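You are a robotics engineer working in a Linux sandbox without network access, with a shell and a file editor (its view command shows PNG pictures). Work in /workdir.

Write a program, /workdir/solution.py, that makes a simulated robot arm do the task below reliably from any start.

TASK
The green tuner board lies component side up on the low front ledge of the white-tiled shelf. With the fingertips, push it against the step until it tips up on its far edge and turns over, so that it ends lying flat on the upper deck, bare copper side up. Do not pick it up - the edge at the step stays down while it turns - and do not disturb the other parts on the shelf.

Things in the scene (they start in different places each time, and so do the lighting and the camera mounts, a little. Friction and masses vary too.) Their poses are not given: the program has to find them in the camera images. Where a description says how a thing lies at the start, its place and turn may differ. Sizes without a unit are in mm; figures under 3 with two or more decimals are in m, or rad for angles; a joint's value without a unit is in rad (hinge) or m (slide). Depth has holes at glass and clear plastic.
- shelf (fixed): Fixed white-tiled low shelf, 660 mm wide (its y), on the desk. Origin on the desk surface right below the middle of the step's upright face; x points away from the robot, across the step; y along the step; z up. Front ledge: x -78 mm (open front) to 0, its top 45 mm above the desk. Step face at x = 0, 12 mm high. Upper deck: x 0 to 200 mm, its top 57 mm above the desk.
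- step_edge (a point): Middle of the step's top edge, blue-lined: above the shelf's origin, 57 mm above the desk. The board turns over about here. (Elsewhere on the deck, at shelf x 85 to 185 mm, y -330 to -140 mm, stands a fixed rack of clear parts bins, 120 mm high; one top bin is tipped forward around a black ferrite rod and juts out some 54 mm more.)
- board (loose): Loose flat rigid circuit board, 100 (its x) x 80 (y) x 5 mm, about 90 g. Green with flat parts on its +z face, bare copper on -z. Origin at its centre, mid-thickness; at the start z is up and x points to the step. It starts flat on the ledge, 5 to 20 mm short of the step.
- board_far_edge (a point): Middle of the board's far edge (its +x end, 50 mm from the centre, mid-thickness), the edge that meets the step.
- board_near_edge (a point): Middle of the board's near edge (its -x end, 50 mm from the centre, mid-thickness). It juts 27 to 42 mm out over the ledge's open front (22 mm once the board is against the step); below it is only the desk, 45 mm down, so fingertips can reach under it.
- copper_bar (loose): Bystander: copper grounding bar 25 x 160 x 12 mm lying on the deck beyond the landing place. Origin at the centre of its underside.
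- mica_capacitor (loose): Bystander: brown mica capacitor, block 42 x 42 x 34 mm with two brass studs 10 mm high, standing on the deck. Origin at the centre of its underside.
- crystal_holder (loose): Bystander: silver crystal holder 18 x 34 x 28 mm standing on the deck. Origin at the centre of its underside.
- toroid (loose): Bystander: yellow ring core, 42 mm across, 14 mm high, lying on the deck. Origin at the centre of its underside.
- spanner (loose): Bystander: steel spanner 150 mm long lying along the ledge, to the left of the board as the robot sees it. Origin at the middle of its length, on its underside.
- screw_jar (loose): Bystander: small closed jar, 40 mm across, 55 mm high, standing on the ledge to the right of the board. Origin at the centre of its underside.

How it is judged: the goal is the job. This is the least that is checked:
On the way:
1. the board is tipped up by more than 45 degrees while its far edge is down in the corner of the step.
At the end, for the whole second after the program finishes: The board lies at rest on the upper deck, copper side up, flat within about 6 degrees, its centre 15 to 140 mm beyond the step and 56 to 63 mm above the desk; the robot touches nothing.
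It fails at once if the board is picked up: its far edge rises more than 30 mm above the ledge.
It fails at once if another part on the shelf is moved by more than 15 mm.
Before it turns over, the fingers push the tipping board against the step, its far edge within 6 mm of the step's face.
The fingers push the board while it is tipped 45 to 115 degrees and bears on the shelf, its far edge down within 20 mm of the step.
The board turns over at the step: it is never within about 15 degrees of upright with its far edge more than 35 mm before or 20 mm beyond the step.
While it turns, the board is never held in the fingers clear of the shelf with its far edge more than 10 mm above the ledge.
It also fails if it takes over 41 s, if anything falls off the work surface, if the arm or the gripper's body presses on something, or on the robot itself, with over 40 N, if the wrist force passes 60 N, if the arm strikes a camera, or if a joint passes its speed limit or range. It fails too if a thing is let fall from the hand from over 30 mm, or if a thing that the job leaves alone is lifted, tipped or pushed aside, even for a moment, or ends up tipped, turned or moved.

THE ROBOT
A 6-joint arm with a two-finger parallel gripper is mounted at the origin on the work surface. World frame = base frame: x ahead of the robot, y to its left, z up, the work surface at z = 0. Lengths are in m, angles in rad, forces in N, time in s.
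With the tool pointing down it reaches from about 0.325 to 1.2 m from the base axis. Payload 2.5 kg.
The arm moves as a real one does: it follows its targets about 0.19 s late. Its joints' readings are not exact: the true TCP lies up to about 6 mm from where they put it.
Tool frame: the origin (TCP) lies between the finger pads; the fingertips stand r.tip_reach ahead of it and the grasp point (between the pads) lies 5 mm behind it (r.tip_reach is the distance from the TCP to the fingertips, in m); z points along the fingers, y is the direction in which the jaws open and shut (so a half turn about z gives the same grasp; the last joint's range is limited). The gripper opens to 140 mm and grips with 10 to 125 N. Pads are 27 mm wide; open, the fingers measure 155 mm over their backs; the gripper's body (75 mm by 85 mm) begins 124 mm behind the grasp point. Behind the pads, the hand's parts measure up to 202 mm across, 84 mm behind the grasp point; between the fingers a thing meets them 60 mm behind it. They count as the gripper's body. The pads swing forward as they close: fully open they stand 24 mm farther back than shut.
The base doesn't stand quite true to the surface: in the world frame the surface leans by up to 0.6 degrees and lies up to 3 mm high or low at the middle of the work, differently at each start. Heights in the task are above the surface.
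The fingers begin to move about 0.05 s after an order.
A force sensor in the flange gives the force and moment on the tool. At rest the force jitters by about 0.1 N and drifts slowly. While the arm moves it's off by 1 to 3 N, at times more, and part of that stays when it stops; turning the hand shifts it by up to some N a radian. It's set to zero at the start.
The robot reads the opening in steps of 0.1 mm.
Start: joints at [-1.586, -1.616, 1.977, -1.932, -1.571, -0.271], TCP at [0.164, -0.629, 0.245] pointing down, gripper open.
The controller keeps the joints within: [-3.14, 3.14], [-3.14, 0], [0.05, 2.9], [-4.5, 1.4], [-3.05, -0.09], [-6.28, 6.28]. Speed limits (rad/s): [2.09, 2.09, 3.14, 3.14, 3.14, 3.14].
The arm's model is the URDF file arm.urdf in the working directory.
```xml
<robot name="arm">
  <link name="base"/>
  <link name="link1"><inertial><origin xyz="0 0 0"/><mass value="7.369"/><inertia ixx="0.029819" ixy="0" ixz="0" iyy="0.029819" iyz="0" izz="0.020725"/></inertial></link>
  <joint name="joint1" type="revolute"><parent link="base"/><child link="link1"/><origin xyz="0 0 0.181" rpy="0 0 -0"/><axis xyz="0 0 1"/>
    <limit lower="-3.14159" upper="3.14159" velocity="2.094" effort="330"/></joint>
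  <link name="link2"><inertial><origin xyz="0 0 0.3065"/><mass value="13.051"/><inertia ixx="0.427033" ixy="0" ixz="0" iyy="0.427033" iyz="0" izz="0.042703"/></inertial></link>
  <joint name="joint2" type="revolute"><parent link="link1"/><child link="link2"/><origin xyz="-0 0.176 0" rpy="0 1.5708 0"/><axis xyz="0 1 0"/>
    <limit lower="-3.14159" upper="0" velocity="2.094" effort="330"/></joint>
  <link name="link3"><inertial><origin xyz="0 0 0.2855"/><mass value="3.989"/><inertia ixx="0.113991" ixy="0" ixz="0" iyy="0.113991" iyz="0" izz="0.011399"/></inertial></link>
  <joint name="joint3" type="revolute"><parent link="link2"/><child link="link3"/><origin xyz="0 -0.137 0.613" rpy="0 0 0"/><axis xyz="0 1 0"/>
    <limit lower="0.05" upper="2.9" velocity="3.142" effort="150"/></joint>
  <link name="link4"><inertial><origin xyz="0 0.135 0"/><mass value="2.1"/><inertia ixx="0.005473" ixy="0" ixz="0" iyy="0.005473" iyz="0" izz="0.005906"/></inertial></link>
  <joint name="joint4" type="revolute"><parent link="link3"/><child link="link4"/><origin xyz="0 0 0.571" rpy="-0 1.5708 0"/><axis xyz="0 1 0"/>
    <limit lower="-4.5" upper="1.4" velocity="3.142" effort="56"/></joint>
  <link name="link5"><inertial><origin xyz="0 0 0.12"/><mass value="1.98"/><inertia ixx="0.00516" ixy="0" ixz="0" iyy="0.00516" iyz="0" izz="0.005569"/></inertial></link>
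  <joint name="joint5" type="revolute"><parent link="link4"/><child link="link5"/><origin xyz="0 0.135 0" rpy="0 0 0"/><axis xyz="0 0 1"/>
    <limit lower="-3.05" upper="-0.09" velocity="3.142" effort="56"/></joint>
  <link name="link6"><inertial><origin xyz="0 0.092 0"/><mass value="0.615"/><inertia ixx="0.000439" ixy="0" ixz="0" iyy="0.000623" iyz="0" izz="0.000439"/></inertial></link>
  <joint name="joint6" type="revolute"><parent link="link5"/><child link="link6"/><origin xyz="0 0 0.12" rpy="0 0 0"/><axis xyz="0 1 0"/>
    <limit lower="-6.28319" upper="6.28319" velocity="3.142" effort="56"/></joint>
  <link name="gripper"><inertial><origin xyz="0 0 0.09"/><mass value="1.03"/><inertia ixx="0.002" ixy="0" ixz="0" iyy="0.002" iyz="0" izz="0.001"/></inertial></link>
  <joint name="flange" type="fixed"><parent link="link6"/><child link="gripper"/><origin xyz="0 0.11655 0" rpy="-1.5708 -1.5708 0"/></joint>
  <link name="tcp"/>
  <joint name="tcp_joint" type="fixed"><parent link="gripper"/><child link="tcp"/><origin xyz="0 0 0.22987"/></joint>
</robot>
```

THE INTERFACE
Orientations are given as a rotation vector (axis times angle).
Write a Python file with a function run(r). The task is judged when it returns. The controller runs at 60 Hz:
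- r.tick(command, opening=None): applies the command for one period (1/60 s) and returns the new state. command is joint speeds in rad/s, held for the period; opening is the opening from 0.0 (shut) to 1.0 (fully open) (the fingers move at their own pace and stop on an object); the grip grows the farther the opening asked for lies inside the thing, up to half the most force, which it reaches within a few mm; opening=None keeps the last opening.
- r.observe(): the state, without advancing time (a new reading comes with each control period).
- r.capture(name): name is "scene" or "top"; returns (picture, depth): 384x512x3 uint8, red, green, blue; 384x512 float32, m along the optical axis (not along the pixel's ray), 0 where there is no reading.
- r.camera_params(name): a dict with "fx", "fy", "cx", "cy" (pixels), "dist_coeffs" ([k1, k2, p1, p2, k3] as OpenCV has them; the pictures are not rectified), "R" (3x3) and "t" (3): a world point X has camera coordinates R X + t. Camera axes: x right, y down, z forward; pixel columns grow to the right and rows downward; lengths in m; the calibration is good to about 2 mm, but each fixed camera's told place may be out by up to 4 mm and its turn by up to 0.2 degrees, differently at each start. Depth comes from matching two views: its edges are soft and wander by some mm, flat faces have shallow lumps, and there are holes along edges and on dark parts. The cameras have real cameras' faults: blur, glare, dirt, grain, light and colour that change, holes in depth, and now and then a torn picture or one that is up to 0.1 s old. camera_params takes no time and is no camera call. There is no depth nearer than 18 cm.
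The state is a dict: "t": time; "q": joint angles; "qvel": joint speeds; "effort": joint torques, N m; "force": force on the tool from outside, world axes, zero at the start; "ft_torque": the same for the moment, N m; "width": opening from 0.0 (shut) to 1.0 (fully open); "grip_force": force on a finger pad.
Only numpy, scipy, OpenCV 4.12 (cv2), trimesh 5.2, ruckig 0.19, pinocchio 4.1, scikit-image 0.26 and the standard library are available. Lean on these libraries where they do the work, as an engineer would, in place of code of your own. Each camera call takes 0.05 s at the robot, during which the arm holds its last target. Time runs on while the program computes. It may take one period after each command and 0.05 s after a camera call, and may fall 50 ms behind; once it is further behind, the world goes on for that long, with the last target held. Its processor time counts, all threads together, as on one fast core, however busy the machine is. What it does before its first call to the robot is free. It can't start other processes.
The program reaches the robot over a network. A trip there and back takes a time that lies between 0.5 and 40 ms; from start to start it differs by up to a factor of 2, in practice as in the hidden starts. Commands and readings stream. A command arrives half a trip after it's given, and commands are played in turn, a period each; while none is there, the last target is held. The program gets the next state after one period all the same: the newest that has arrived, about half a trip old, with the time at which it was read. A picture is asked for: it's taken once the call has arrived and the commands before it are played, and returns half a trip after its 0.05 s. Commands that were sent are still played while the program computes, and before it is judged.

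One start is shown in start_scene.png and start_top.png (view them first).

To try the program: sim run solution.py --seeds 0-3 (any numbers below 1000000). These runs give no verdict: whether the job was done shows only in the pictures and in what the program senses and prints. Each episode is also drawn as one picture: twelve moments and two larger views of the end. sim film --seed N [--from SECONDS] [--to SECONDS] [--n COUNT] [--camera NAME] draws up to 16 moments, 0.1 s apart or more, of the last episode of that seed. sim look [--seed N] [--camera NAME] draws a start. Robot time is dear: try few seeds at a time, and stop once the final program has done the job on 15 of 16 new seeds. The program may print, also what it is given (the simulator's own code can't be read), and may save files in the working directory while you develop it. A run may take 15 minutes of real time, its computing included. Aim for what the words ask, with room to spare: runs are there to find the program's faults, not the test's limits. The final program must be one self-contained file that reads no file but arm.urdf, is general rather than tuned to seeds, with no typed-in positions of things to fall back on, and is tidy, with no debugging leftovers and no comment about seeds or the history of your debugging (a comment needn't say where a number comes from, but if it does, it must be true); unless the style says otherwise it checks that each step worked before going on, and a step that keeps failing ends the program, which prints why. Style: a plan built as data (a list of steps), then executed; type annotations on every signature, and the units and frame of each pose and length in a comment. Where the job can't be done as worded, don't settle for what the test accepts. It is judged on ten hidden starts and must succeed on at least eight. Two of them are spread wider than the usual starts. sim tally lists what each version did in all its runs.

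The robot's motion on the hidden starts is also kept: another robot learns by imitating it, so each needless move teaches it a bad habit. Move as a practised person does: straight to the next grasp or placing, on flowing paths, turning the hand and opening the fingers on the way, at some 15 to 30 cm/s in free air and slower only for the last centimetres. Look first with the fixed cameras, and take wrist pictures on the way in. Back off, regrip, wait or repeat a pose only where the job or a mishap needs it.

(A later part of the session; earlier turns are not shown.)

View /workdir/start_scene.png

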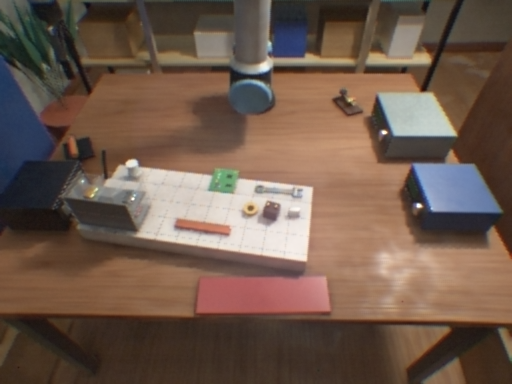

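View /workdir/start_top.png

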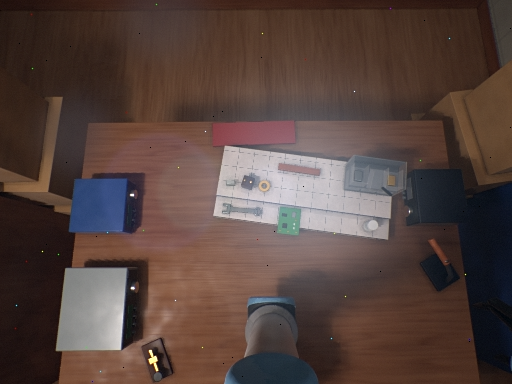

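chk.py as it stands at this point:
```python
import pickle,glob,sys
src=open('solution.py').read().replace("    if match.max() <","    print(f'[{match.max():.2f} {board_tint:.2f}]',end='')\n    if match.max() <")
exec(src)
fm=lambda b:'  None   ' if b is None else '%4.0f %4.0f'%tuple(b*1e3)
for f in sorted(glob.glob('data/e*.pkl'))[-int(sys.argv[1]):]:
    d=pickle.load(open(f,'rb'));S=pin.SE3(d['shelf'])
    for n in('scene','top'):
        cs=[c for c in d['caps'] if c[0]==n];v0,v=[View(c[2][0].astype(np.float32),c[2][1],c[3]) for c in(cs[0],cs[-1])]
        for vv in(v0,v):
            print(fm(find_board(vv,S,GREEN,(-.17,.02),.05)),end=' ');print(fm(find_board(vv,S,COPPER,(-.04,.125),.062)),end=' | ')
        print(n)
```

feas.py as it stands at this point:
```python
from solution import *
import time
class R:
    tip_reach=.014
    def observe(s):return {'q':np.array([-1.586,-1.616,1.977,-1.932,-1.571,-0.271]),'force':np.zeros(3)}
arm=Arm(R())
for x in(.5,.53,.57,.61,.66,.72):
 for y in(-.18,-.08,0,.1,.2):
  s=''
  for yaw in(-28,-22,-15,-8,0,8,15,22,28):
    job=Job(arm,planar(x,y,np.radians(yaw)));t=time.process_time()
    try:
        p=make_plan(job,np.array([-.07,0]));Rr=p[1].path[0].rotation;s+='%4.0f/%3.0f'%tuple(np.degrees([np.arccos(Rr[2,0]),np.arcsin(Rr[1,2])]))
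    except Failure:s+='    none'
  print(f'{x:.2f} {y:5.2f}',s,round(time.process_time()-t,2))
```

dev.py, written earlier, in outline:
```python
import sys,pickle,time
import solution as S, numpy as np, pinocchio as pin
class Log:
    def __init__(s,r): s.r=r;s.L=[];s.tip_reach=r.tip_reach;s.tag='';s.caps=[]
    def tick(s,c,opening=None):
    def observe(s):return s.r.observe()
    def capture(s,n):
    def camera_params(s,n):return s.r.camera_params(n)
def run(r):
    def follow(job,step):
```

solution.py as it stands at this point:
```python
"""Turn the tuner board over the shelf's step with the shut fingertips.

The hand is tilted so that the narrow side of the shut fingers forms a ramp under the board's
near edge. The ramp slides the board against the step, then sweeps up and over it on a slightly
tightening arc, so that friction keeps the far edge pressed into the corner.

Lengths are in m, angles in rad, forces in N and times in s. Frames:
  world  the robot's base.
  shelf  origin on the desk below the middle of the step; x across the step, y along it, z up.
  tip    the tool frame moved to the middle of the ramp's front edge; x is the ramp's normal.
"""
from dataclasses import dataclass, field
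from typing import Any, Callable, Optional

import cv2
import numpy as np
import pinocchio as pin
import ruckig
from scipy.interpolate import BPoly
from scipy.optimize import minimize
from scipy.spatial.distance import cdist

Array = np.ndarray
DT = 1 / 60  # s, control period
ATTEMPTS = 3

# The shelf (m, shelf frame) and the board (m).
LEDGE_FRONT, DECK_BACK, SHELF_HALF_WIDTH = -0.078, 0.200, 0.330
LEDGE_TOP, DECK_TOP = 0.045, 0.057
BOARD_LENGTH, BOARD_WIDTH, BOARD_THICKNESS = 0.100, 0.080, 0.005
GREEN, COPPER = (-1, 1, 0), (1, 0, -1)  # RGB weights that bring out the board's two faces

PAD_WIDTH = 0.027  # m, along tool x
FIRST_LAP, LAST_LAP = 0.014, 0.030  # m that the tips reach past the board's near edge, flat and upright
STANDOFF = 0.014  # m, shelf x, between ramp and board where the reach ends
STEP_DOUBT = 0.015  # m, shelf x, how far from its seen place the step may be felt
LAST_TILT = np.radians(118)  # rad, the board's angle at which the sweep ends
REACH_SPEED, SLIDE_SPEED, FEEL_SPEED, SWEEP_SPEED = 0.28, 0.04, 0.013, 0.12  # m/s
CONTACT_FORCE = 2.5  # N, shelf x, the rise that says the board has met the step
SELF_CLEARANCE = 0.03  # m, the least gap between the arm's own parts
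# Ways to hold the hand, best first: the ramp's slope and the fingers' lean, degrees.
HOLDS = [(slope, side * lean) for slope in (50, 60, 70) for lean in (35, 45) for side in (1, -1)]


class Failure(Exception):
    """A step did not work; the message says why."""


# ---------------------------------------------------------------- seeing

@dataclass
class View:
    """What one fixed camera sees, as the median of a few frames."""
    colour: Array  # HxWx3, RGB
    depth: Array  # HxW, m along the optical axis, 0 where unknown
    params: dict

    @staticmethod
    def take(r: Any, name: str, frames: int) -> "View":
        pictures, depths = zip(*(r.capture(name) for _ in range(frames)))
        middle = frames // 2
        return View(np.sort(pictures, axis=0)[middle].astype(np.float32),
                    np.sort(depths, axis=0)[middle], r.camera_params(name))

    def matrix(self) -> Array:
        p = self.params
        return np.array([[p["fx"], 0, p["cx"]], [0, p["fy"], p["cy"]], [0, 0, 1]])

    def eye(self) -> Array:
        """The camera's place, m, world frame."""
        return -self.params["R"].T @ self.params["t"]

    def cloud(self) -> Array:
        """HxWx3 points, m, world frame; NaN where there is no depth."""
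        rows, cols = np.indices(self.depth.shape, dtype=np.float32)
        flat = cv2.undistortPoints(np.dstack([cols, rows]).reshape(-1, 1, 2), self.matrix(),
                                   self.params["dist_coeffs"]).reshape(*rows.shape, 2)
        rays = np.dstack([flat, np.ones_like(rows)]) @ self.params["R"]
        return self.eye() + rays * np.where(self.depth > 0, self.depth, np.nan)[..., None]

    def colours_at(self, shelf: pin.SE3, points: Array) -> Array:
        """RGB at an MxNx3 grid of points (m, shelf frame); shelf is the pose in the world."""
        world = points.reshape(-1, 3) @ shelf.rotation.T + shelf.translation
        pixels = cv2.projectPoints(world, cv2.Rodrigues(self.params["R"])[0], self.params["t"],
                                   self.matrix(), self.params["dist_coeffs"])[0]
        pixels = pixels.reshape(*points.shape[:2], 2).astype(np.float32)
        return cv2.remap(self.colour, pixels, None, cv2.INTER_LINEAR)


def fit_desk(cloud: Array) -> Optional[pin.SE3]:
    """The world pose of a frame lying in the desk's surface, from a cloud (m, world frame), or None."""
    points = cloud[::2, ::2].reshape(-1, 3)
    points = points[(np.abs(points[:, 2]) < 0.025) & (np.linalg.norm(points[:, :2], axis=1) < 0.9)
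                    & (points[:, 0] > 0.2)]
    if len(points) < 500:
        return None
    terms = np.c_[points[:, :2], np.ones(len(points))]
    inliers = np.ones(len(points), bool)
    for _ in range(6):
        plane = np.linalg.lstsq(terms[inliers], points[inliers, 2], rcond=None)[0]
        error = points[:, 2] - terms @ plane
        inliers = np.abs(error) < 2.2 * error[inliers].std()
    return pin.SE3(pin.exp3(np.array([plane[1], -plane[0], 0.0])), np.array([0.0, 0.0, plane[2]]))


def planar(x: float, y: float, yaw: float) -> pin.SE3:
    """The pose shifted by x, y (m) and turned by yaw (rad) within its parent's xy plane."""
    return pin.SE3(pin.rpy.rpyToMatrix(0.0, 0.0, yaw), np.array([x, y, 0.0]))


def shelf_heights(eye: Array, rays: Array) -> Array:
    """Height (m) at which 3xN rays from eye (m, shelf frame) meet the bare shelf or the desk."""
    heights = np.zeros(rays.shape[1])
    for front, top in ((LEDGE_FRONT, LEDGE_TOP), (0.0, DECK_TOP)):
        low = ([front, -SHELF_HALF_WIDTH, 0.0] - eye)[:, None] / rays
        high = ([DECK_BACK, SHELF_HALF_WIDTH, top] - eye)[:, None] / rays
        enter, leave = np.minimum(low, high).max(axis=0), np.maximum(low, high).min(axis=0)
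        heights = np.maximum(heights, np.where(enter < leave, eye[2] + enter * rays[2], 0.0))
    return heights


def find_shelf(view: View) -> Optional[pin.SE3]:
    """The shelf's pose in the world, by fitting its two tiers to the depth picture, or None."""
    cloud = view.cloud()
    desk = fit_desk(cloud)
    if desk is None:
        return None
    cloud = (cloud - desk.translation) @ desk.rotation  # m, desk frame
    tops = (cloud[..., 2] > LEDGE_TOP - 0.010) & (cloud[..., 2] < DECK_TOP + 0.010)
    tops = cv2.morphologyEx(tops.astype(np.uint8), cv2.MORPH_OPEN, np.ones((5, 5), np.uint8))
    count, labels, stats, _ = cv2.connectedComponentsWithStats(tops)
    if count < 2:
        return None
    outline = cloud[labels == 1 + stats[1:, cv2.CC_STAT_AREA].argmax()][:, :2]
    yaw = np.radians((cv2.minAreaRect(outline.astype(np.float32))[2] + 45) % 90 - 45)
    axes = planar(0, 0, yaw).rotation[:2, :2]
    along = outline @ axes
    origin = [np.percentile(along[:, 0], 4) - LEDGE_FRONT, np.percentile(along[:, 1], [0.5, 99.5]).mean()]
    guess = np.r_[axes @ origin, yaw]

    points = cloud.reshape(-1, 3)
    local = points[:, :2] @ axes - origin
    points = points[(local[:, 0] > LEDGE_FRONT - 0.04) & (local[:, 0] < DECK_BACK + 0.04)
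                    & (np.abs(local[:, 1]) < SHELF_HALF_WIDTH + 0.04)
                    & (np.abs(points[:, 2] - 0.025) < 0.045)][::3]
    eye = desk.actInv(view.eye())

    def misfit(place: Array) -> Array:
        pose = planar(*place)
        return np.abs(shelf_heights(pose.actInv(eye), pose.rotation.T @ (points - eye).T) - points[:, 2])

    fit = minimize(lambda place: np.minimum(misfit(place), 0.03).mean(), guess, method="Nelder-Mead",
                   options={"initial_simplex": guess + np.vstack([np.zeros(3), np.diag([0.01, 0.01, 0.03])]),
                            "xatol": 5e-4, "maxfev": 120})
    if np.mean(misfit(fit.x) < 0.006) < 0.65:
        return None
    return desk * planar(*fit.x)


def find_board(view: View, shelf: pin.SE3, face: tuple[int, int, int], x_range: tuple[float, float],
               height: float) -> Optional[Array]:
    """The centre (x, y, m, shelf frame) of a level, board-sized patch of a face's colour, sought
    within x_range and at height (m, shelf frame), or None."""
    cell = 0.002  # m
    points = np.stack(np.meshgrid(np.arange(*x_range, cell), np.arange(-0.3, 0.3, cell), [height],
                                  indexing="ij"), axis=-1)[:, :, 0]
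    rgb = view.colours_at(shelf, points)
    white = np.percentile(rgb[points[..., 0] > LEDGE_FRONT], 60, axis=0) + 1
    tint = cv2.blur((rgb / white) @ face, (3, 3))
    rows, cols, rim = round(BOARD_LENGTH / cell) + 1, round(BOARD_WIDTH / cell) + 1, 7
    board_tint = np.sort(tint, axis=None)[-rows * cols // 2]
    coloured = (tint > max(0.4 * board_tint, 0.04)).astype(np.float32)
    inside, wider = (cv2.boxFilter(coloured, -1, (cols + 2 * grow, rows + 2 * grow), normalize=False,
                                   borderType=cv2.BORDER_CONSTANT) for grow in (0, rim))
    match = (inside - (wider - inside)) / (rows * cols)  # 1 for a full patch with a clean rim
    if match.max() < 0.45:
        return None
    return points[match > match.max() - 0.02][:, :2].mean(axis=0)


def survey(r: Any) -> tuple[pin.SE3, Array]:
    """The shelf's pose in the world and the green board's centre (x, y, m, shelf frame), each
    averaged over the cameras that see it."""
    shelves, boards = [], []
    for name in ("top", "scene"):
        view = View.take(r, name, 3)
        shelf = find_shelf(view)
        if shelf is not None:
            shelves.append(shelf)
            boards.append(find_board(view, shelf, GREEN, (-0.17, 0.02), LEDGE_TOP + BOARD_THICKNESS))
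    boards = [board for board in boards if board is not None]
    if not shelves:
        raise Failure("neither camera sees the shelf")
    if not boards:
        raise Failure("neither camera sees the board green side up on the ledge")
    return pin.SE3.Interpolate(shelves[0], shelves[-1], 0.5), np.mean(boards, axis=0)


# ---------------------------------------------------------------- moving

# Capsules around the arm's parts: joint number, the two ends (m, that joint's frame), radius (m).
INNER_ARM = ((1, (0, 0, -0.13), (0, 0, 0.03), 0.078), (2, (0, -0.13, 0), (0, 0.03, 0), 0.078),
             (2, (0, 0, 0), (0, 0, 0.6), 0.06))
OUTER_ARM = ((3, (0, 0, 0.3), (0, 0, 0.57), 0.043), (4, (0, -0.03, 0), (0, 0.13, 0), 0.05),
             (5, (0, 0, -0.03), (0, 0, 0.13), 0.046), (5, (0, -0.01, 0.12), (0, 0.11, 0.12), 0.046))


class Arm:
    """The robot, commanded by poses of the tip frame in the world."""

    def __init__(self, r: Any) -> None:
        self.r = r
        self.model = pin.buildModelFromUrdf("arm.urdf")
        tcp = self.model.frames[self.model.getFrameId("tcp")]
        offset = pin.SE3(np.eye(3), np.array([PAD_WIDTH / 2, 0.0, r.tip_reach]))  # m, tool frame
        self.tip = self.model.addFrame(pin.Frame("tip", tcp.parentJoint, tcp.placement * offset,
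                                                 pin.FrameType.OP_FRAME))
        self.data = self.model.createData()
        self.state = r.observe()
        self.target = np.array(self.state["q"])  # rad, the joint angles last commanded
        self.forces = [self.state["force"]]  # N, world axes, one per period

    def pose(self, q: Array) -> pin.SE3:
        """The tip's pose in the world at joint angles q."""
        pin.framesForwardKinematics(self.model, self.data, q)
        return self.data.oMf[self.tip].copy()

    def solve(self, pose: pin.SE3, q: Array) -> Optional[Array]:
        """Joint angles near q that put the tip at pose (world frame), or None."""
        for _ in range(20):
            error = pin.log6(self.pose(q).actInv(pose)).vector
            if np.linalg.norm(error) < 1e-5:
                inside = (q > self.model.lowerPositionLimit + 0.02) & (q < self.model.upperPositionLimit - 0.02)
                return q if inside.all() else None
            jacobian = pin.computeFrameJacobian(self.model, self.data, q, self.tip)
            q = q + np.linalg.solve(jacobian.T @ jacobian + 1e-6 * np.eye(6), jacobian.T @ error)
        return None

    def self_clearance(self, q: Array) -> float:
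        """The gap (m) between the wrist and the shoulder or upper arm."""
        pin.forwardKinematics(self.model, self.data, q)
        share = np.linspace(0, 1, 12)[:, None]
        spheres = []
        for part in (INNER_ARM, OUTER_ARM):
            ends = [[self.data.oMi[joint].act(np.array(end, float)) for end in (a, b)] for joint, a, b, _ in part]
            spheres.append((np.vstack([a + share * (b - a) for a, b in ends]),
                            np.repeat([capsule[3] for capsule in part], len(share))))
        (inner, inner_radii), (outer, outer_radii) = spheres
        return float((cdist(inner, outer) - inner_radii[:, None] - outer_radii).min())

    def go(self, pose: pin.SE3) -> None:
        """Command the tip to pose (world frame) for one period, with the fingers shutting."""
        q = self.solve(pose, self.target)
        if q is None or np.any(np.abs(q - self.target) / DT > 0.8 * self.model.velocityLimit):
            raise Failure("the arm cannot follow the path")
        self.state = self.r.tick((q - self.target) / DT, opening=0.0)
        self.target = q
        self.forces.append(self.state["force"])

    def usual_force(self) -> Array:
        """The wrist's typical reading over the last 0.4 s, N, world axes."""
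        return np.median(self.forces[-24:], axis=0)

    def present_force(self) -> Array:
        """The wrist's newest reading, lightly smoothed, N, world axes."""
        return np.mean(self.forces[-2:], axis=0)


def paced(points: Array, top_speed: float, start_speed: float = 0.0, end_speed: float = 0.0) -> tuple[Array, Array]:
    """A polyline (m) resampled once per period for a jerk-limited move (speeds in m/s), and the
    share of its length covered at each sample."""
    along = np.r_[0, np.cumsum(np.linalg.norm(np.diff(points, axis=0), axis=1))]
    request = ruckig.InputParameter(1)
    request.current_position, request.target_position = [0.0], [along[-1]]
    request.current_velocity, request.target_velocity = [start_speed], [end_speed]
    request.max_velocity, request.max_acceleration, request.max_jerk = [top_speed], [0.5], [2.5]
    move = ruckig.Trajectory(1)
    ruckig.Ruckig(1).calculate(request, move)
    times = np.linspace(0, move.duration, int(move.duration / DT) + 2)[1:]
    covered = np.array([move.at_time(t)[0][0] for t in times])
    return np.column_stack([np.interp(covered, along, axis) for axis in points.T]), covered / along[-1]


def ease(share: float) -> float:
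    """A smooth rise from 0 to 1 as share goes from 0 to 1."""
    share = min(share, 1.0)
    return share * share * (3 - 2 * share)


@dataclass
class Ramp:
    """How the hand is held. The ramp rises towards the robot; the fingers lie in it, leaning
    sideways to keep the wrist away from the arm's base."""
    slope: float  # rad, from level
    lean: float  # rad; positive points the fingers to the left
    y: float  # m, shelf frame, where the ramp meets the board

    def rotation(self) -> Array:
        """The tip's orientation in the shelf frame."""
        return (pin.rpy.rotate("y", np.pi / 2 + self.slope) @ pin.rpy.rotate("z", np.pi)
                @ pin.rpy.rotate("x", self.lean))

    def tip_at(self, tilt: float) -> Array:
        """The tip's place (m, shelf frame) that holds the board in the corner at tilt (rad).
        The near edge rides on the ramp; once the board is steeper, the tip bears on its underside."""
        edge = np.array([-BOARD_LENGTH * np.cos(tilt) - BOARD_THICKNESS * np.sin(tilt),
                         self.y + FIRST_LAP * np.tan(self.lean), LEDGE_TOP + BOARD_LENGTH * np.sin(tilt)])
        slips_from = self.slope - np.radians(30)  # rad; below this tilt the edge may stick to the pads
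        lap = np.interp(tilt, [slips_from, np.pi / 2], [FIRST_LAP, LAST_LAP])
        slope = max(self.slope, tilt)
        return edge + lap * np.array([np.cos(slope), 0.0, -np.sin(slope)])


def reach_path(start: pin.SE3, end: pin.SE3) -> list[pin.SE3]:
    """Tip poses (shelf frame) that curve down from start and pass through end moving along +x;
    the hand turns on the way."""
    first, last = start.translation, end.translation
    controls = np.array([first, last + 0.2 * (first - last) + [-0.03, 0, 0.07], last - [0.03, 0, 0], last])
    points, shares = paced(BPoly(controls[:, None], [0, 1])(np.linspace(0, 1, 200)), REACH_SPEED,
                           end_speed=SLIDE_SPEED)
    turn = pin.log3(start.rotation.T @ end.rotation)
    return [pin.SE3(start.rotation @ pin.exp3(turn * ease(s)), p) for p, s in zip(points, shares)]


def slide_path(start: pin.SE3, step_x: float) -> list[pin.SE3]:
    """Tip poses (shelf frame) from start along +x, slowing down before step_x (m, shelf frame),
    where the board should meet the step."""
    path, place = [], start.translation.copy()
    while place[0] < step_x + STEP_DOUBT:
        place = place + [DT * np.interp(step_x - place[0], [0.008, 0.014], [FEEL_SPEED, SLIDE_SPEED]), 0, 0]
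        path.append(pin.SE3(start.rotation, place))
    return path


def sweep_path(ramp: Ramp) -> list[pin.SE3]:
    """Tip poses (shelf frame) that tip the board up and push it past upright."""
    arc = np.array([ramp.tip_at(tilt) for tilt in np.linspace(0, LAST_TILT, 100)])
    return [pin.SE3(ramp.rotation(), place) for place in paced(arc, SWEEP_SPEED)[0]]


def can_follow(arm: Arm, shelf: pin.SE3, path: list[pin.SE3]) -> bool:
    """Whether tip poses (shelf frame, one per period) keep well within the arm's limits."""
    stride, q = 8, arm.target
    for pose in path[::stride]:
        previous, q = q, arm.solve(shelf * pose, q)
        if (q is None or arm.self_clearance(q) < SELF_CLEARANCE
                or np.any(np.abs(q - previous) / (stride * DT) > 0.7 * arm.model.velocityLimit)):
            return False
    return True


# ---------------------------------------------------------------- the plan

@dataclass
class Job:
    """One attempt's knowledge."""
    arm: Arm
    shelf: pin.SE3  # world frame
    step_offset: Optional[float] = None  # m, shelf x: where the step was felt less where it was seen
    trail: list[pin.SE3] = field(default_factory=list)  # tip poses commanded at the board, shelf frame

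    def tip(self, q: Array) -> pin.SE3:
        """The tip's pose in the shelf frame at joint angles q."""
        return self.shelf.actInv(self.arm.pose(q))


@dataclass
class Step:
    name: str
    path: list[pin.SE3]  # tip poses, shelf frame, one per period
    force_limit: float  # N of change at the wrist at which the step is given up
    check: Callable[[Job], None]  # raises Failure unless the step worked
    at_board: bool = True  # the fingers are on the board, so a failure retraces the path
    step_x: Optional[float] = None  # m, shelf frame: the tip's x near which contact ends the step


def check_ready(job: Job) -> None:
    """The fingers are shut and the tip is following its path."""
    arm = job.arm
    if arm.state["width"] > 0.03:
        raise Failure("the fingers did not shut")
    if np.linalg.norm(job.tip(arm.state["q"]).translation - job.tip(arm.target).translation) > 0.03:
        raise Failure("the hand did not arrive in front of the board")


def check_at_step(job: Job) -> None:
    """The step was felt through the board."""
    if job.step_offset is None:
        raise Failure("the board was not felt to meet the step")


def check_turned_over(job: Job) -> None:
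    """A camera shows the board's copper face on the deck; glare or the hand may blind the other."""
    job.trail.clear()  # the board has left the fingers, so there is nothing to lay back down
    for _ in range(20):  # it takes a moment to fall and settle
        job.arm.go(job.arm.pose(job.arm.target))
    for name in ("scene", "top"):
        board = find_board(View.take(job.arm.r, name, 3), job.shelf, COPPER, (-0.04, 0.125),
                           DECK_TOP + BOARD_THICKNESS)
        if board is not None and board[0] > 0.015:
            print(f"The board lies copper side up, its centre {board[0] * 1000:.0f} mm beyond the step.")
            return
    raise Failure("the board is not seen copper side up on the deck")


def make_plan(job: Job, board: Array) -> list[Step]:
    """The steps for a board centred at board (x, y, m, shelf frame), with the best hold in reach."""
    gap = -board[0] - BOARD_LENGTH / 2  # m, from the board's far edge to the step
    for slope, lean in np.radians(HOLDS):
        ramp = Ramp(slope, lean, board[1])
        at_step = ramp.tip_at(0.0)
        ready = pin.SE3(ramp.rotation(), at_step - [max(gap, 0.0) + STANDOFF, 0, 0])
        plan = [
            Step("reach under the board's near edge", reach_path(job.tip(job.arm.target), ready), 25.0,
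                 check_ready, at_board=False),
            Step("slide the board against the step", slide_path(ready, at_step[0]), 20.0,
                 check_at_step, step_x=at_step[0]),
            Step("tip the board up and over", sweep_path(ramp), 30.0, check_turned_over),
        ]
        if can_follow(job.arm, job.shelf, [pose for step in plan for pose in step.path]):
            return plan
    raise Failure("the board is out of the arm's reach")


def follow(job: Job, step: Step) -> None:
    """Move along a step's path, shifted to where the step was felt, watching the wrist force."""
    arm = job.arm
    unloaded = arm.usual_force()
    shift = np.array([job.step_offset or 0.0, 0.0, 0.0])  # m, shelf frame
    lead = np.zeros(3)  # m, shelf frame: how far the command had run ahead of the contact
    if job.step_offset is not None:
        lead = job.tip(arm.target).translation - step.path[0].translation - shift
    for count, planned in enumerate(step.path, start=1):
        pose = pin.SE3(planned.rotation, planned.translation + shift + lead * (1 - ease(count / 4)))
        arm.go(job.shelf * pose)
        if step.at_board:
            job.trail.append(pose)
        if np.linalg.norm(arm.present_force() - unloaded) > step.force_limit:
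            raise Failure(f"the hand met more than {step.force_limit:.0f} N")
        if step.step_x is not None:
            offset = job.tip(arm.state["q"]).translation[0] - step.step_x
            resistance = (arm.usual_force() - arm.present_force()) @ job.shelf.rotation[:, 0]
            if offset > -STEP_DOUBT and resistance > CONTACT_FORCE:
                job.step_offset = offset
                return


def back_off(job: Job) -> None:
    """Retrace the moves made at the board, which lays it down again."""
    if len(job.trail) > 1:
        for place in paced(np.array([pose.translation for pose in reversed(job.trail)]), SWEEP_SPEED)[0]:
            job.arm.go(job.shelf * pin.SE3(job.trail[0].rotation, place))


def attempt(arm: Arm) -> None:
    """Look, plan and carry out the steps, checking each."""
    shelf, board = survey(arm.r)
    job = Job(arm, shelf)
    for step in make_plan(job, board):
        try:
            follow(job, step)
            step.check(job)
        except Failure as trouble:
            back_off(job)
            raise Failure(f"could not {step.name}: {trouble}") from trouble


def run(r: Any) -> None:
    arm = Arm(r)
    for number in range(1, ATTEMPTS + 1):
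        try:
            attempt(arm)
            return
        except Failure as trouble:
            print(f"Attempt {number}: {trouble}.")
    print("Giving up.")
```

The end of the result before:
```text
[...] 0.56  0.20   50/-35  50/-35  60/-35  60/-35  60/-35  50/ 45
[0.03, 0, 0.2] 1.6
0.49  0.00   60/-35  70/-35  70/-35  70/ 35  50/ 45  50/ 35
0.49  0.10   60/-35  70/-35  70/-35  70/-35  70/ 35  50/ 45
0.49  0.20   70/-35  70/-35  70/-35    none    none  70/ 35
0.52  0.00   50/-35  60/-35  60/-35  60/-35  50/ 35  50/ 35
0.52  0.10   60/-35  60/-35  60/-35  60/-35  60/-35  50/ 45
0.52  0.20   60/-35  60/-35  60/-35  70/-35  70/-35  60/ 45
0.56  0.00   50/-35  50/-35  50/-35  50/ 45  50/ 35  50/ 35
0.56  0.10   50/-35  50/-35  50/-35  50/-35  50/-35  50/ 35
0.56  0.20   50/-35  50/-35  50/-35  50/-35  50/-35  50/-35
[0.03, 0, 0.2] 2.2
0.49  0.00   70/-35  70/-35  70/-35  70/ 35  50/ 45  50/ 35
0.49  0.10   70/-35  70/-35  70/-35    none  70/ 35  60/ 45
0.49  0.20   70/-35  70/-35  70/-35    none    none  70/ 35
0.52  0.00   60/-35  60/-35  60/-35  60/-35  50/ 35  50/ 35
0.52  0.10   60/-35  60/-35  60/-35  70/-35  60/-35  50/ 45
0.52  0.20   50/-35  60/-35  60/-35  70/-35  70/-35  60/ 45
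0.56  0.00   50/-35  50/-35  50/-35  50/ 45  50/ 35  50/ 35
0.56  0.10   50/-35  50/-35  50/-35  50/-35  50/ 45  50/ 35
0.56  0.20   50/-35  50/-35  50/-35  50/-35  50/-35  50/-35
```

```bash
cd /workdir; python3 - <<'E'
s=open('solution.py').read()
s=s.replace("GREEN, COPPER = (-1, 1, 0), (1, 0, -1)","GREEN, COPPER = (-0.6, 1.0, -0.4), (1.0, 0.0, -1.0)").replace("face: tuple[int, int, int]","face: tuple[float, ...]")
s=s.replace("np.arange(-0.3, 0.3, cell)","np.arange(-0.2, 0.2, cell)").replace("match.max() < 0.45","match.max() < 0.58").replace("0.4 * board_tint, 0.04","0.4 * board_tint, 0.03")
s=s.replace("""SELF_CLEARANCE = 0.03  # m, the least gap between the arm's own parts
""","""CLEARANCE = 0.03  # m, the least gap from the arm to itself and to the keep-out boxes
""")
s=s.replace("""for side in (1, -1)]
""","""for side in (1, -1)]
# How the reach arches above the straight line, m, shelf frame; the second passes wider of the base.
ARCHES = ((-0.01, 0.0, 0.10), (0.03, 0.0, 0.20))
# Keep-out boxes, low and high corner, m, shelf frame: the jar's end of the ledge, and the rack.
KEEP_OUT = np.array([[[LEDGE_FRONT, -SHELF_HALF_WIDTH, 0.0], [0.0, -0.16, 0.100]],
                     [[0.031, -SHELF_HALF_WIDTH, 0.0], [0.185, -0.14, 0.231]]])
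""")
s=s.replace("""

class Arm:""","""# Spheres around the hand: centre (m, tip frame) and radius (m).
HAND = np.array([[-PAD_WIDTH / 2, 0.0, -back, radius] for back, radius in
                 ((0.01, 0.02), (0.05, 0.03), (0.11, 0.07), (0.18, 0.055), (0.27, 0.05), (0.36, 0.07))])


class Arm:""")
s=s.replace('''def reach_path(start: pin.SE3, end: pin.SE3) -> list[pin.SE3]:
    """Tip poses (shelf frame) that curve down from start and pass through end moving along +x;
    the hand turns on the way."""''','''def reach_path(start: pin.SE3, end: pin.SE3, arch: tuple[float, ...]) -> list[pin.SE3]:
    """Tip poses (shelf frame) that curve down from start, raised by arch (m, shelf frame), and
    pass through end moving along +x; the hand turns on the way."""''').replace("(first - last) + [-0.03, 0, 0.07]","(first - last) + arch")
s=s.replace('''def can_follow(''','''def keep_out_clearance(pose: pin.SE3) -> float:
    """The gap (m) from the hand, with its tip at pose (shelf frame), to the keep-out boxes."""
    centres = (HAND[:, :3] @ pose.rotation.T + pose.translation)[:, None]
    gaps = np.linalg.norm(centres - np.clip(centres, KEEP_OUT[:, 0], KEEP_OUT[:, 1]), axis=2)
    return float((gaps - HAND[:, 3:]).min())


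def can_follow(''').replace("arm.self_clearance(q) < SELF_CLEARANCE","min(arm.self_clearance(q), keep_out_clearance(pose)) < CLEARANCE").replace("keep well within the arm's limits","keep clear and within the arm's limits")
s=s.replace("    for slope, lean in np.radians(HOLDS):\n","    start = job.tip(job.arm.target)\n    for (slope, lean), arch in product(np.radians(HOLDS), ARCHES):\n")
s=s.replace("reach_path(job.tip(job.arm.target), ready), 25.0,","reach_path(start, ready, arch), 25.0,")
s=s.replace("from typing","from itertools import product\nfrom typing")
open('solution.py','w').write(s)
E
python3 chk.py 11; python3 feas.py; sed -i 's/\[-.07,0\]/[-.06,-.08]/' feas.py; echo; python3 feas.py | head -15
```

```text
[0.92 0.18] -65   37 [0.35 0.05]  None    | [0.00 0.01]  None    [0.92 0.22]  24   36 | scene
[0.92 0.20] -58   40 [0.08 0.02]  None    | [0.05 0.00]  None    [0.80 0.29]  31   39 | top
[0.90 0.21] -62   20 [0.53 0.11]  None    | [0.00 0.01]  None    [0.89 0.34]  30   26 | scene
[0.90 0.26] -59   17 [0.35 0.03]  None    | [0.04 0.01]  None    [0.73 0.36]  31   23 | top
[0.90 0.26] -67  -18 [0.60 0.10]  29  158 | [0.00 0.01]  None    [0.91 0.36]  31  -12 | scene
[0.88 0.28] -67  -19 [0.63 0.13]  37  155 | [0.00 0.00]  None    [0.78 0.49]  27  -15 | top
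[0.92 0.18] -62  -23 [0.48 0.07]  None    | [0.02 0.02]  None    [0.92 0.37]  30  -19 | scene
[0.93 0.25] -66  -16 [0.32 0.00]  None    | [0.00 0.01]  None    [0.70 0.29]  27  -14 | top
[0.90 0.11] -64  -23 [0.45 0.07]  None    | [0.10 0.00]  None    [0.45 0.10]  None    | scene
[0.89 0.23] -63  -25 [0.37 0.02]  None    | [0.05 0.00]  None    [0.81 0.43]  26  -23 | top
[0.90 0.21] -66   36 [0.25 0.03]  None    | [0.00 0.01]  None    [0.90 0.14]  25   34 | scene
[0.91 0.30] -65   33 [0.64 0.09]  33  157 | [0.00 0.01]  None    [0.74 0.42]  27   32 | top
[0.91 0.23] -69  -24 [0.21 0.07]  None    | [0.00 0.01]  None    [0.89 0.24]  30  -23 | scene
[0.87 0.28] -69  -24 [0.05 0.00]  None    | [0.00 0.00]  None    [0.68 0.26]  27  -20 | top
[0.66 0.03] -57    6 [0.40 0.05]  None    | [0.02 0.02]  None    [0.94 0.40]  29    9 | scene
[0.90 0.31] -59    5 [0.33 0.04]  None    | [0.04 0.02]  None    [0.73 0.39]  27    8 | top
[0.92 0.25] -55  -23 [0.50 0.08]  None    | [0.00 0.01]  None    [0.90 0.27]  31  -24 | scene
[0.92 0.28] -62  -23 [0.34 0.04]  None    | [0.01 0.01]  None    [0.76 0.34]  27  -22 | top
[0.91 0.26] -62   41 [0.46 0.07]  None    | [0.00 0.01]  None    [0.89 0.34]  28   41 | scene
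[0.86 0.29] -59   38 [0.15 0.02]  None    | [0.45 0.04]  None    [0.76 0.40]  30   36 | top
[0.90 0.19] -62  -52 [0.25 0.04]  None    | [0.00 0.01]  None    [0.92 0.23]  29  -47 | scene
[0.90 0.26] -63  -55 [0.16 0.03]  None    | [0.00 0.00]  None    [0.74 0.42]  26  -58 | top
0.50 -0.18   50/-45  50/ 35  50/ 35  50/ 35  50/ 35  50/ 35  50/ 35  50/ 35  50/ 35 0.04
0.50 -0.08   50/-35  50/-45  60/-45  60/ 35  50/ 35  50/ 35  50/ 35  50/ 35  50/ 35 0.03
0.50  0.00   50/-45  60/-35  60/-35  60/-45  60/ 35  50/ 35  50/ 35  50/ 35  50/ 35 0.03
0.50  0.10   60/-35  60/-35  70/-35  70/-35  70/-35  60/ 35  50/ 35  50/ 35  50/ 35 0.03
0.50  0.20   70/-35  60/-45  70/-35  70/-35    none    none  60/ 35  50/ 35  50/ 35 0.04
0.53 -0.18   50/-35  50/ 35  50/ 35  50/ 35  50/ 35  50/ 35  50/ 35  50/ 35  50/ 35 0.03
0.53 -0.08   50/-35  50/-35  50/-45  50/ 35  50/ 35  50/ 35  50/ 35  50/ 35  50/ 35 0.03
0.53  0.00   50/-35  50/-35  50/-45  60/ 35  50/ 35  50/ 35  50/ 35  50/ 35  50/ 35 0.03
0.53  0.10   50/-35  50/-45  60/-35  60/-35  70/-35  50/ 35  50/ 35  50/ 35  50/ 35 0.05
0.53  0.20   70/-35  60/-35  60/-35  70/-35  70/-35  70/-35  60/ 35  50/ 35  50/ 35 0.04
0.57 -0.18   50/-35  50/ 35  50/ 35  50/ 35  50/ 35  50/ 35  50/ 35  50/ 35  50/ 35 0.04
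0.57 -0.08   50/-35  50/-35  50/-45  50/ 35  50/ 35  50/ 35  50/ 35  50/ 35  50/ 35 0.03
0.57  0.00   50/-35  50/-35  50/-35  50/-45  50/ 35  50/ 35  50/ 35  50/ 35  50/ 35 0.03
0.57  0.10   50/-35  50/-35  50/-35  50/-35  50/-45  50/ 35  50/ 35  50/ 35  50/ 35 0.04
0.57  0.20   50/-35  50/-35  50/-35  60/-35  60/-35  60/ 35  50/ 35  50/ 35  50/ 35 0.04
0.61 -0.18   50/-35  50/ 35  50/ 35  50/ 35  50/ 35  50/ 35  50/ 35  50/ 35  50/ 35 0.03
0.61 -0.08   50/-35  50/-35  50/-35  50/ 35  50/ 35  50/ 35  50/ 35  50/ 35  50/ 35 0.03
0.61  0.00   50/-35  50/-35  50/-35  50/-35  50/ 35  50/ 35  50/ 35  50/ 35  50/ 35 0.03
0.61  0.10   50/-35  50/-35  50/-35  50/-35  50/-35  50/ 35  50/ 35  50/ 35  50/ 35 0.03
0.61  0.20   50/-35  50/-35  50/-35  50/-35  50/-35  50/-35  50/ 35  50/ 35  50/ 35 0.04
0.66 -0.18   50/ 35  50/ 35  50/ 35  50/ 35  50/ 35  50/ 35  50/ 35  50/ 35  50/ 35 0.03
0.66 -0.08   50/-35  50/-35  50/ 35  50/ 35  50/ 35  50/ 35  50/ 35  50/ 35  50/ 35 0.03
0.66  0.00   50/-35  50/-35  50/-35  50/ 35  50/ 35  50/ 35  50/ 35  50/ 35  50/ 35 0.03
0.66  0.10   50/-35  50/-35  50/-35  50/-35  50/ 35  50/ 35  50/ 35  50/ 35  50/ 35 0.04
0.66  0.20   50/-35  50/-35  50/-35  50/-35  50/-35  50/ 35  50/ 35  50/ 35  50/ 35 0.04
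0.72 -0.18   50/ 35  50/ 35  50/ 35  50/ 35  50/ 35  50/ 35  50/ 35  50/ 35  50/ 35 0.03
0.72 -0.08   50/ 35  50/ 35  50/ 35  50/ 35  50/ 35  50/ 35  50/ 35  50/ 35  50/ 35 0.03
0.72  0.00   50/-35  50/-35  50/ 35  50/ 35  50/ 35  50/ 35  50/ 35  50/ 35  50/ 35 0.03
0.72  0.10   50/-35  50/-35  50/-35  50/ 35  50/ 35  50/ 35  50/ 35  50/ 35  50/ 35 0.04
0.72  0.20   50/-35  50/-35  50/-35  50/ 35  50/ 35  50/ 35  50/ 35  50/ 35  50/ 35 0.04

0.50 -0.18   60/-45  70/-45    none    none    none    none    none    none    none 0.45
0.50 -0.08   60/-35  60/-45  70/-45    none    none    none    none    none    none 0.39
0.50  0.00     none  60/-35  60/-45  70/-45    none    none    none    none    none 0.41
0.50  0.10     none  60/-45  70/-35  70/-35  70/-35    none    none    none    none 0.42
0.50  0.20     none    none  70/-35  70/-35  70/-35  70/-35  70/-35    none    none 0.47
0.53 -0.18   50/-45  60/-45  70/-35  70/-45    none    none    none    none  70/-35 0.3
0.53 -0.08   50/-45  50/-45  70/-35  70/-45    none    none    none    none    none 0.38
0.53  0.00   60/-35  50/-45  60/-35  70/-35    none    none    none    none    none 0.38
0.53  0.10     none  60/-35  60/-35  60/-35  60/-45  70/-45    none    none    none 0.41
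0.53  0.20     none  70/-35  60/-35  60/-35  60/-35  60/-35  70/-35  70/-35    none 0.44
0.57 -0.18   50/-35  60/-35  60/-35  70/-35  70/-35  70/-35  70/-35  70/-35  60/-35 0.19
0.57 -0.08   50/-35  50/-45  60/-35  60/-45  70/-35    none    none    none    none 0.39
0.57  0.00   50/-35  50/-35  50/-45  60/-35  70/-35  70/-45    none    none    none 0.41
0.57  0.10   70/-35  50/-35  50/-35  50/-45  60/-35  70/-35  70/-35    none    none 0.41
0.57  0.20     none  50/-35  50/-35  50/-35  50/-35  50/-45  60/-45  70/-35  70/-35 0.32
```

```bash
cd /workdir; cat > jar.py <<'E'
from solution import *
import pickle,glob
for f in sorted(glob.glob('data/e*.pkl'))[1:]:
    d=pickle.load(open(f,'rb'));S=pin.SE3(d['shelf']);out=[]
    for c in (d['caps'][0],d['caps'][3]):
        X=((View(c[2][0],c[2][1],c[3]).cloud()-S.translation)@S.rotation).reshape(-1,3)
        j=X[(X[:,0]>-.08)&(X[:,0]<0)&(X[:,1]<-.1)&(X[:,1]>-.34)&(X[:,2]>.085)&(X[:,2]<.115)]
        k=X[(X[:,0]>-.05)&(X[:,0]<.075)&(X[:,1]<-.1)&(X[:,1]>-.36)&(X[:,2]>.12)]
        out+=[(np.median(j,0)*1e3).round() if len(j) else None,(np.r_[k.min(0)[:2],k.max(0)[1:]]*1e3).round() if len(k) else None]
    print(round(d['home'][1]*1e3),*out)
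E
python3 jar.py
```

```text
36 [ -37. -225.   96.] [  49. -261. -250.  229.] [ -36. -228.   99.] [  11. -302. -254.  223.]
32 [ -46. -255.  102.] [  51. -258. -249.  227.] [ -43. -252.   95.] [ -12. -319. -254.  217.]
-9 [ -45. -266.   98.] [  45. -292. -252.  230.] [ -35. -261.   98.] [ -14. -283. -252.  228.]
-10 [ -38. -234.   99.] [  43. -258. -247.  228.] [ -26. -241.   97.] [  18. -270. -256.  226.]
-35 [ -48. -240.   97.] [  45. -270. -253.  226.] [ -41. -235.  100.] [  26. -274. -252.  228.]
48 [ -44. -257.   98.] [  44. -266. -252.  232.] [ -37. -250.   99.] [  32. -272. -251.  226.]
-15 [ -64. -221.   90.] [  46. -265. -254.  227.] [ -42. -227.   98.] [ -35. -282. -257.  226.]
20 [ -43. -234.   99.] [  44. -267. -252.  233.] [ -35. -232.   97.] [  16. -269. -251.  228.]
-13 [ -47. -233.  100.] [  45. -269. -251.  231.] [ -32. -232.   98.] [ -17. -269. -253.  225.]
49 [ -46. -246.   99.] [  50. -270. -252.  225.] [ -43. -245.   96.] [  11. -282. -253.  226.]
-44 [ -42. -261.   99.] [  44. -271. -253.  228.] [ -34. -255.   98.] [  14. -288. -251.  223.]
```

```bash
cd /workdir; python3 - <<'E'
s=open('solution.py').read()
a=s.index('# Keep-out boxes');b=s.index('\n\n\nclass Failure')
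s=s[:a]+'''# Keep-out boxes, low and high corner, m, shelf frame: the jar's end of the ledge, the rack, and
# the rack's tipped bin with its rod.
KEEP_OUT = np.array([[[-0.070, -SHELF_HALF_WIDTH, 0.0], [0.0, -0.19, 0.100]],
                     [[0.085, -SHELF_HALF_WIDTH, 0.0], [0.185, -0.14, 0.177]],
                     [[0.031, -SHELF_HALF_WIDTH, 0.0], [0.185, -0.235, 0.235]]])'''+s[b:]
a=s.index('HAND = ');b=s.index('\n\n\nclass Arm')
s=s[:a]+'''HAND = np.array([[-PAD_WIDTH / 2, side, -back, radius] for side, back, radius in (
    (0, 0.01, 0.018), (0, 0.05, 0.02), (0.025, 0.085, 0.02), (-0.025, 0.085, 0.02), (0.045, 0.12, 0.02),
    (-0.045, 0.12, 0.02), (0, 0.18, 0.055), (0, 0.27, 0.05), (0, 0.36, 0.07))])'''+s[b:]
s=s.replace("CLEARANCE = 0.03  # m, the least gap from the arm to itself and to the keep-out boxes","SELF_GAP, KEEP_OUT_GAP = 0.03, 0.015  # m, the least gap from the arm to itself and to a keep-out box")
s=s.replace("min(arm.self_clearance(q), keep_out_clearance(pose)) < CLEARANCE","arm.self_clearance(q) < SELF_GAP or keep_out_clearance(pose) < KEEP_OUT_GAP")
s=s.replace("Spheres around the hand","Spheres around the shut hand")
open('solution.py','w').write(s)
E
python3 feas.py; sed -i 's/\[-.06,-.08\]/[-.07,.07]/' feas.py; echo; python3 feas.py | head -15
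```

```text
0.50 -0.18   50/ 35  50/ 35  50/ 35  50/ 35  50/ 35  50/ 35  50/ 35  50/ 35  50/ 35 0.03
0.50 -0.08   50/-45  50/ 45  50/ 35  50/ 35  50/ 35  50/ 35  50/ 35  50/ 35  50/ 35 0.03
0.50  0.00   50/-45  60/-35  60/ 45  50/ 45  50/ 35  50/ 35  50/ 35  50/ 35  50/ 35 0.03
0.50  0.10   60/-35  60/-45  70/-35  70/ 35  50/ 45  50/ 35  50/ 35  50/ 35  50/ 35 0.03
0.50  0.20   60/-45  70/-35  70/-35  70/-35  70/ 35  50/ 45  50/ 35  50/ 35  50/ 35 0.03
0.53 -0.18   50/ 35  50/ 35  50/ 35  50/ 35  50/ 35  50/ 35  50/ 35  50/ 35  50/ 35 0.02
0.53 -0.08   50/-45  50/ 45  50/ 35  50/ 35  50/ 35  50/ 35  50/ 35  50/ 35  50/ 35 0.02
0.53  0.00   50/-35  50/-45  50/ 45  50/ 35  50/ 35  50/ 35  50/ 35  50/ 35  50/ 35 0.02
0.53  0.10   50/-45  60/-35  60/-35  60/-35  50/ 35  50/ 35  50/ 35  50/ 35  50/ 35 0.03
0.53  0.20   60/-35  60/-35  60/-35  60/-35  60/-35  50/ 45  50/ 35  50/ 35  50/ 35 0.04
0.57 -0.18   50/ 35  50/ 35  50/ 35  50/ 35  50/ 35  50/ 35  50/ 35  50/ 35  50/ 35 0.03
0.57 -0.08   50/-35  50/ 45  50/ 35  50/ 35  50/ 35  50/ 35  50/ 35  50/ 35  50/ 35 0.03
0.57  0.00   50/-35  50/-35  50/ 45  50/ 35  50/ 35  50/ 35  50/ 35  50/ 35  50/ 35 0.03
0.57  0.10   50/-35  50/-35  50/-35  50/ 45  50/ 35  50/ 35  50/ 35  50/ 35  50/ 35 0.03
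0.57  0.20   50/-35  50/-35  50/-35  50/-35  50/-35  50/ 35  50/ 35  50/ 35  50/ 35 0.04
0.61 -0.18   50/ 35  50/ 35  50/ 35  50/ 35  50/ 35  50/ 35  50/ 35  50/ 35  50/ 35 0.03
0.61 -0.08   50/-35  50/ 35  50/ 35  50/ 35  50/ 35  50/ 35  50/ 35  50/ 35  50/ 35 0.03
0.61  0.00   50/-35  50/-35  50/-35  50/ 35  50/ 35  50/ 35  50/ 35  50/ 35  50/ 35 0.03
0.61  0.10   50/-35  50/-35  50/-35  50/-35  50/ 35  50/ 35  50/ 35  50/ 35  50/ 35 0.03
0.61  0.20   50/-35  50/-35  50/-35  50/-35  50/-35  50/ 35  50/ 35  50/ 35  50/ 35 0.04
0.66 -0.18   50/ 35  50/ 35  50/ 35  50/ 35  50/ 35  50/ 35  50/ 35  50/ 35  50/ 35 0.03
0.66 -0.08   50/-35  50/ 35  50/ 35  50/ 35  50/ 35  50/ 35  50/ 35  50/ 35  50/ 35 0.03
0.66  0.00   50/-35  50/-35  50/ 35  50/ 35  50/ 35  50/ 35  50/ 35  50/ 35  50/ 35 0.03
0.66  0.10   50/-35  50/-35  50/-35  50/ 35  50/ 35  50/ 35  50/ 35  50/ 35  50/ 35 0.03
0.66  0.20   50/-35  50/-35  50/-35  50/-35  50/ 35  50/ 35  50/ 35  50/ 35  50/ 35 0.04
0.72 -0.18   50/ 35  50/ 35  50/ 35  50/ 35  50/ 35  50/ 35  50/ 35  50/ 35  50/ 35 0.03
0.72 -0.08   50/ 35  50/ 35  50/ 35  50/ 35  50/ 35  50/ 35  50/ 35  50/ 35  50/ 35 0.03
0.72  0.00   50/-35  50/ 35  50/ 35  50/ 35  50/ 35  50/ 35  50/ 35  50/ 35  50/ 35 0.04
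0.72  0.10   50/-35  50/-35  50/ 35  50/ 35  50/ 35  50/ 35  50/ 35  50/ 35  50/ 35 0.03
0.72  0.20   50/-35  50/-35  50/-35  50/ 35  50/ 35  50/ 35  50/ 35  50/ 35  50/ 35 0.04

0.50 -0.18   50/-35  50/ 45  50/ 45  50/ 35  50/ 35  50/ 35  50/ 35  50/ 35  50/ 35 0.03
0.50 -0.08   50/-35  50/-35  60/-35  60/ 45  50/ 45  50/ 35  50/ 35  50/ 35  50/ 35 0.03
0.50  0.00   50/-35  50/-45  60/-35  70/ 35  60/ 45  50/ 45  50/ 35  50/ 35  50/ 35 0.03
0.50  0.10   50/-35  60/-35  60/-45  70/-35  70/ 45  60/ 45  50/ 45  50/ 35  50/ 35 0.04
0.50  0.20   50/-45  60/-35  70/-35  70/-35    none  70/ 45  60/ 45  50/ 45  50/ 35 0.05
0.53 -0.18   50/-35  50/-35  50/ 35  50/ 35  50/ 35  50/ 35  50/ 35  50/ 35  50/ 35 0.03
0.53 -0.08   50/-35  50/-35  50/-35  50/ 45  50/ 35  50/ 35  50/ 35  50/ 35  50/ 35 0.03
0.53  0.00   50/-35  50/-35  50/-35  60/-35  50/ 45  50/ 35  50/ 35  50/ 35  50/ 35 0.03
0.53  0.10   50/-35  50/-35  60/-35  60/-35  70/ 35  50/ 45  50/ 45  50/ 35  50/ 35 0.03
0.53  0.20   50/-35  50/-45  60/-35  70/-35  70/-35  70/ 35  60/ 45  50/ 45  50/ 35 0.04
0.57 -0.18   50/-35  50/-35  50/ 35  50/ 35  50/ 35  50/ 35  50/ 35  50/ 35  50/ 35 0.04
0.57 -0.08   50/-35  50/-35  50/-35  50/ 45  50/ 35  50/ 35  50/ 35  50/ 35  50/ 35 0.03
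0.57  0.00   50/-35  50/-35  50/-35  50/-35  50/ 45  50/ 35  50/ 35  50/ 35  50/ 35 0.03
0.57  0.10   50/-35  50/-35  50/-35  50/-35  60/-35  50/ 45  50/ 35  50/ 35  50/ 35 0.05
0.57  0.20   50/-35  50/-35  50/-35  60/-35  60/-35  60/ 45  50/ 45  50/ 35  50/ 35 0.04
```

```bash
cd /workdir; mk(){ { echo "import sys; sys.path.insert(0,'/workdir')"; echo "import dev, solution as S, numpy as np, pinocchio as pin"; cat; echo "def run(r): dev.run(r)"; } > $1; }
for z in 7 -7; do mk t_z$z.py <<E
sv=S.survey
def survey(r):
    s,b=sv(r);return s*pin.SE3(np.eye(3),np.array([0,.006,$z/1e3])),b
S.survey=survey
E
done
mk t_abort.py <<'E'
f=S.follow;n=[0]
def follow(job,step):
    if step.name.startswith('tip') and not n[0]:
        n[0]=1;step.path=step.path[:38];f(job,step);raise S.Failure('forced')
    f(job,step)
S.follow=follow
E
mk t_pause.py <<'E'
S.HOLDS=[(70,-45)]
f=S.follow
def follow(job,step):
    if not step.name.startswith('tip'):return f(job,step)
    go=job.arm.go;k=[0]
    def g(p):
        go(p);k[0]+=1
        if k[0] in(52,62,72):
            for i in range(30):go(p)
            v=S.View.take(job.arm.r,'scene',3);sh=S.find_shelf(v);X=((v.cloud()-sh.translation)@sh.rotation)
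            c=v.colour;m=(c[...,1]>1.1*c[...,0])&(c[...,1]>1.05*c[...,2])&(abs(X[...,0]+.03)<.09)&(abs(X[...,1])<.12)&(X[...,2]>.06)&(X[...,2]<.16)
            m=S.cv2.erode(S.cv2.morphologyEx(m.astype('u1'),3,np.ones((5,5))),np.ones((5,5)))>0
            P=X[m];P=P[np.isfinite(P[:,0])];a=np.polyfit(P[:,2]-.048,P[:,0],1)
            print('  paused: tilt',round(np.degrees(np.arctan2(1,-a[0]))),'green face meets ledge at x mm',round(a[1]*1e3,1),len(P))
    job.arm.go=g;f(job,step);job.arm.go=go
S.follow=follow
E
sim run t_z7.py --seeds 11; sim run t_z-7.py --seeds 12; sim run t_abort.py --seeds 13; sim run t_pause.py --seeds 0
```

```text
seed 11: ran (8.96 s, 0.17 s of it while the program computed)
  peaks (forces smoothed over 0.04 s; joint_speed as a share of its limit): {'wrist_N': 8.71, 'joint_speed': 0.68}
  printed:
     board None
     board [-66.   42.6]
    reach t 4.04 offset None maxF 6.8
    hold [ 50. -35.] shelf [0.566 0.004 0.007] -15.0
    slide t 5.22 offset -3.5 maxF 4.3
    tip t 7.09 offset -3.5 maxF 9.7
     board [37. 41.]
    The board lies copper side up, its centre 37 mm beyond the step.
seed 11 drawn, picture: /workdir/pics/film_19_11.png
1 run
seed 12: ran (9.99 s, 0.17 s of it while the program computed)
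  peaks (forces smoothed over 0.04 s; joint_speed as a share of its limit): {'wrist_N': 6.28, 'joint_speed': 0.64}
  printed:
     board [-65. -43.]
     board [-64.  -43.4]
    reach t 4.29 offset None maxF 3.7
    hold [ 50. -35.] shelf [ 0.587  0.137 -0.009] -10.4
    slide t 6.24 offset 6.9 maxF 4.0
    tip t 8.11 offset 6.9 maxF 7.1
     board [ 27. -54.]
    The board lies copper side up, its centre 27 mm beyond the step.
seed 12 drawn, picture: /workdir/pics/film_20_12.png
1 run
seed 13: ran (14.66 s, 0.39 s of it while the program computed)
  peaks (forces smoothed over 0.04 s; joint_speed as a share of its limit): {'wrist_N': 10.58, 'joint_speed': 0.64}
  printed:
     board [-67.  43.]
     board [-66.7  43.8]
    reach t 4.43 offset None maxF 4.6
    hold [ 50. -35.] shelf [ 0.616  0.094 -0.001] -7.7
    slide t 6.17 offset 3.3 maxF 6.3
    tip t 6.8 offset 3.3 maxF 11.5
    Attempt 1: could not tip the board up and over: forced.
     board [-50.  48.]
     board [-56.  48.]
    reach t 9.54 offset None maxF 2.6
    hold [ 50. -35.] shelf [ 0.616  0.094 -0.001] -7.7
    slide t 10.91 offset 3.1 maxF 3.3
    tip t 12.78 offset 3.1 maxF 9.9
     board [30. 43.]
    The board lies copper side up, its centre 30 mm beyond the step.
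seed 13 drawn, picture: /workdir/pics/film_21_13.png
1 run
seed 0: ran (11.51 s, 0.52 s of it while the program computed)
  peaks (forces smoothed over 0.04 s; joint_speed as a share of its limit): {'wrist_N': 15.54, 'joint_speed': 0.51}
  printed:
     board [-61.3  38.7]
     board [-60.2  39.8]
    reach t 3.93 offset None maxF 11.4
    hold [ 70. -45.] shelf [ 0.601 -0.059  0.003] -15.6
    slide t 5.37 offset 1.4 maxF 7.9
      paused: tilt 46 green face meets ledge at x mm -0.7 463
      paused: tilt 58 green face meets ledge at x mm -1.6 472
      paused: tilt 69 green face meets ledge at x mm -1.5 451
    tip t 9.64 offset 1.4 maxF 17.6
     board [21. 36.]
    The board lies copper side up, its centre 21 mm beyond the step.
seed 0 drawn, picture: /workdir/pics/film_22_0.png
1 run
```

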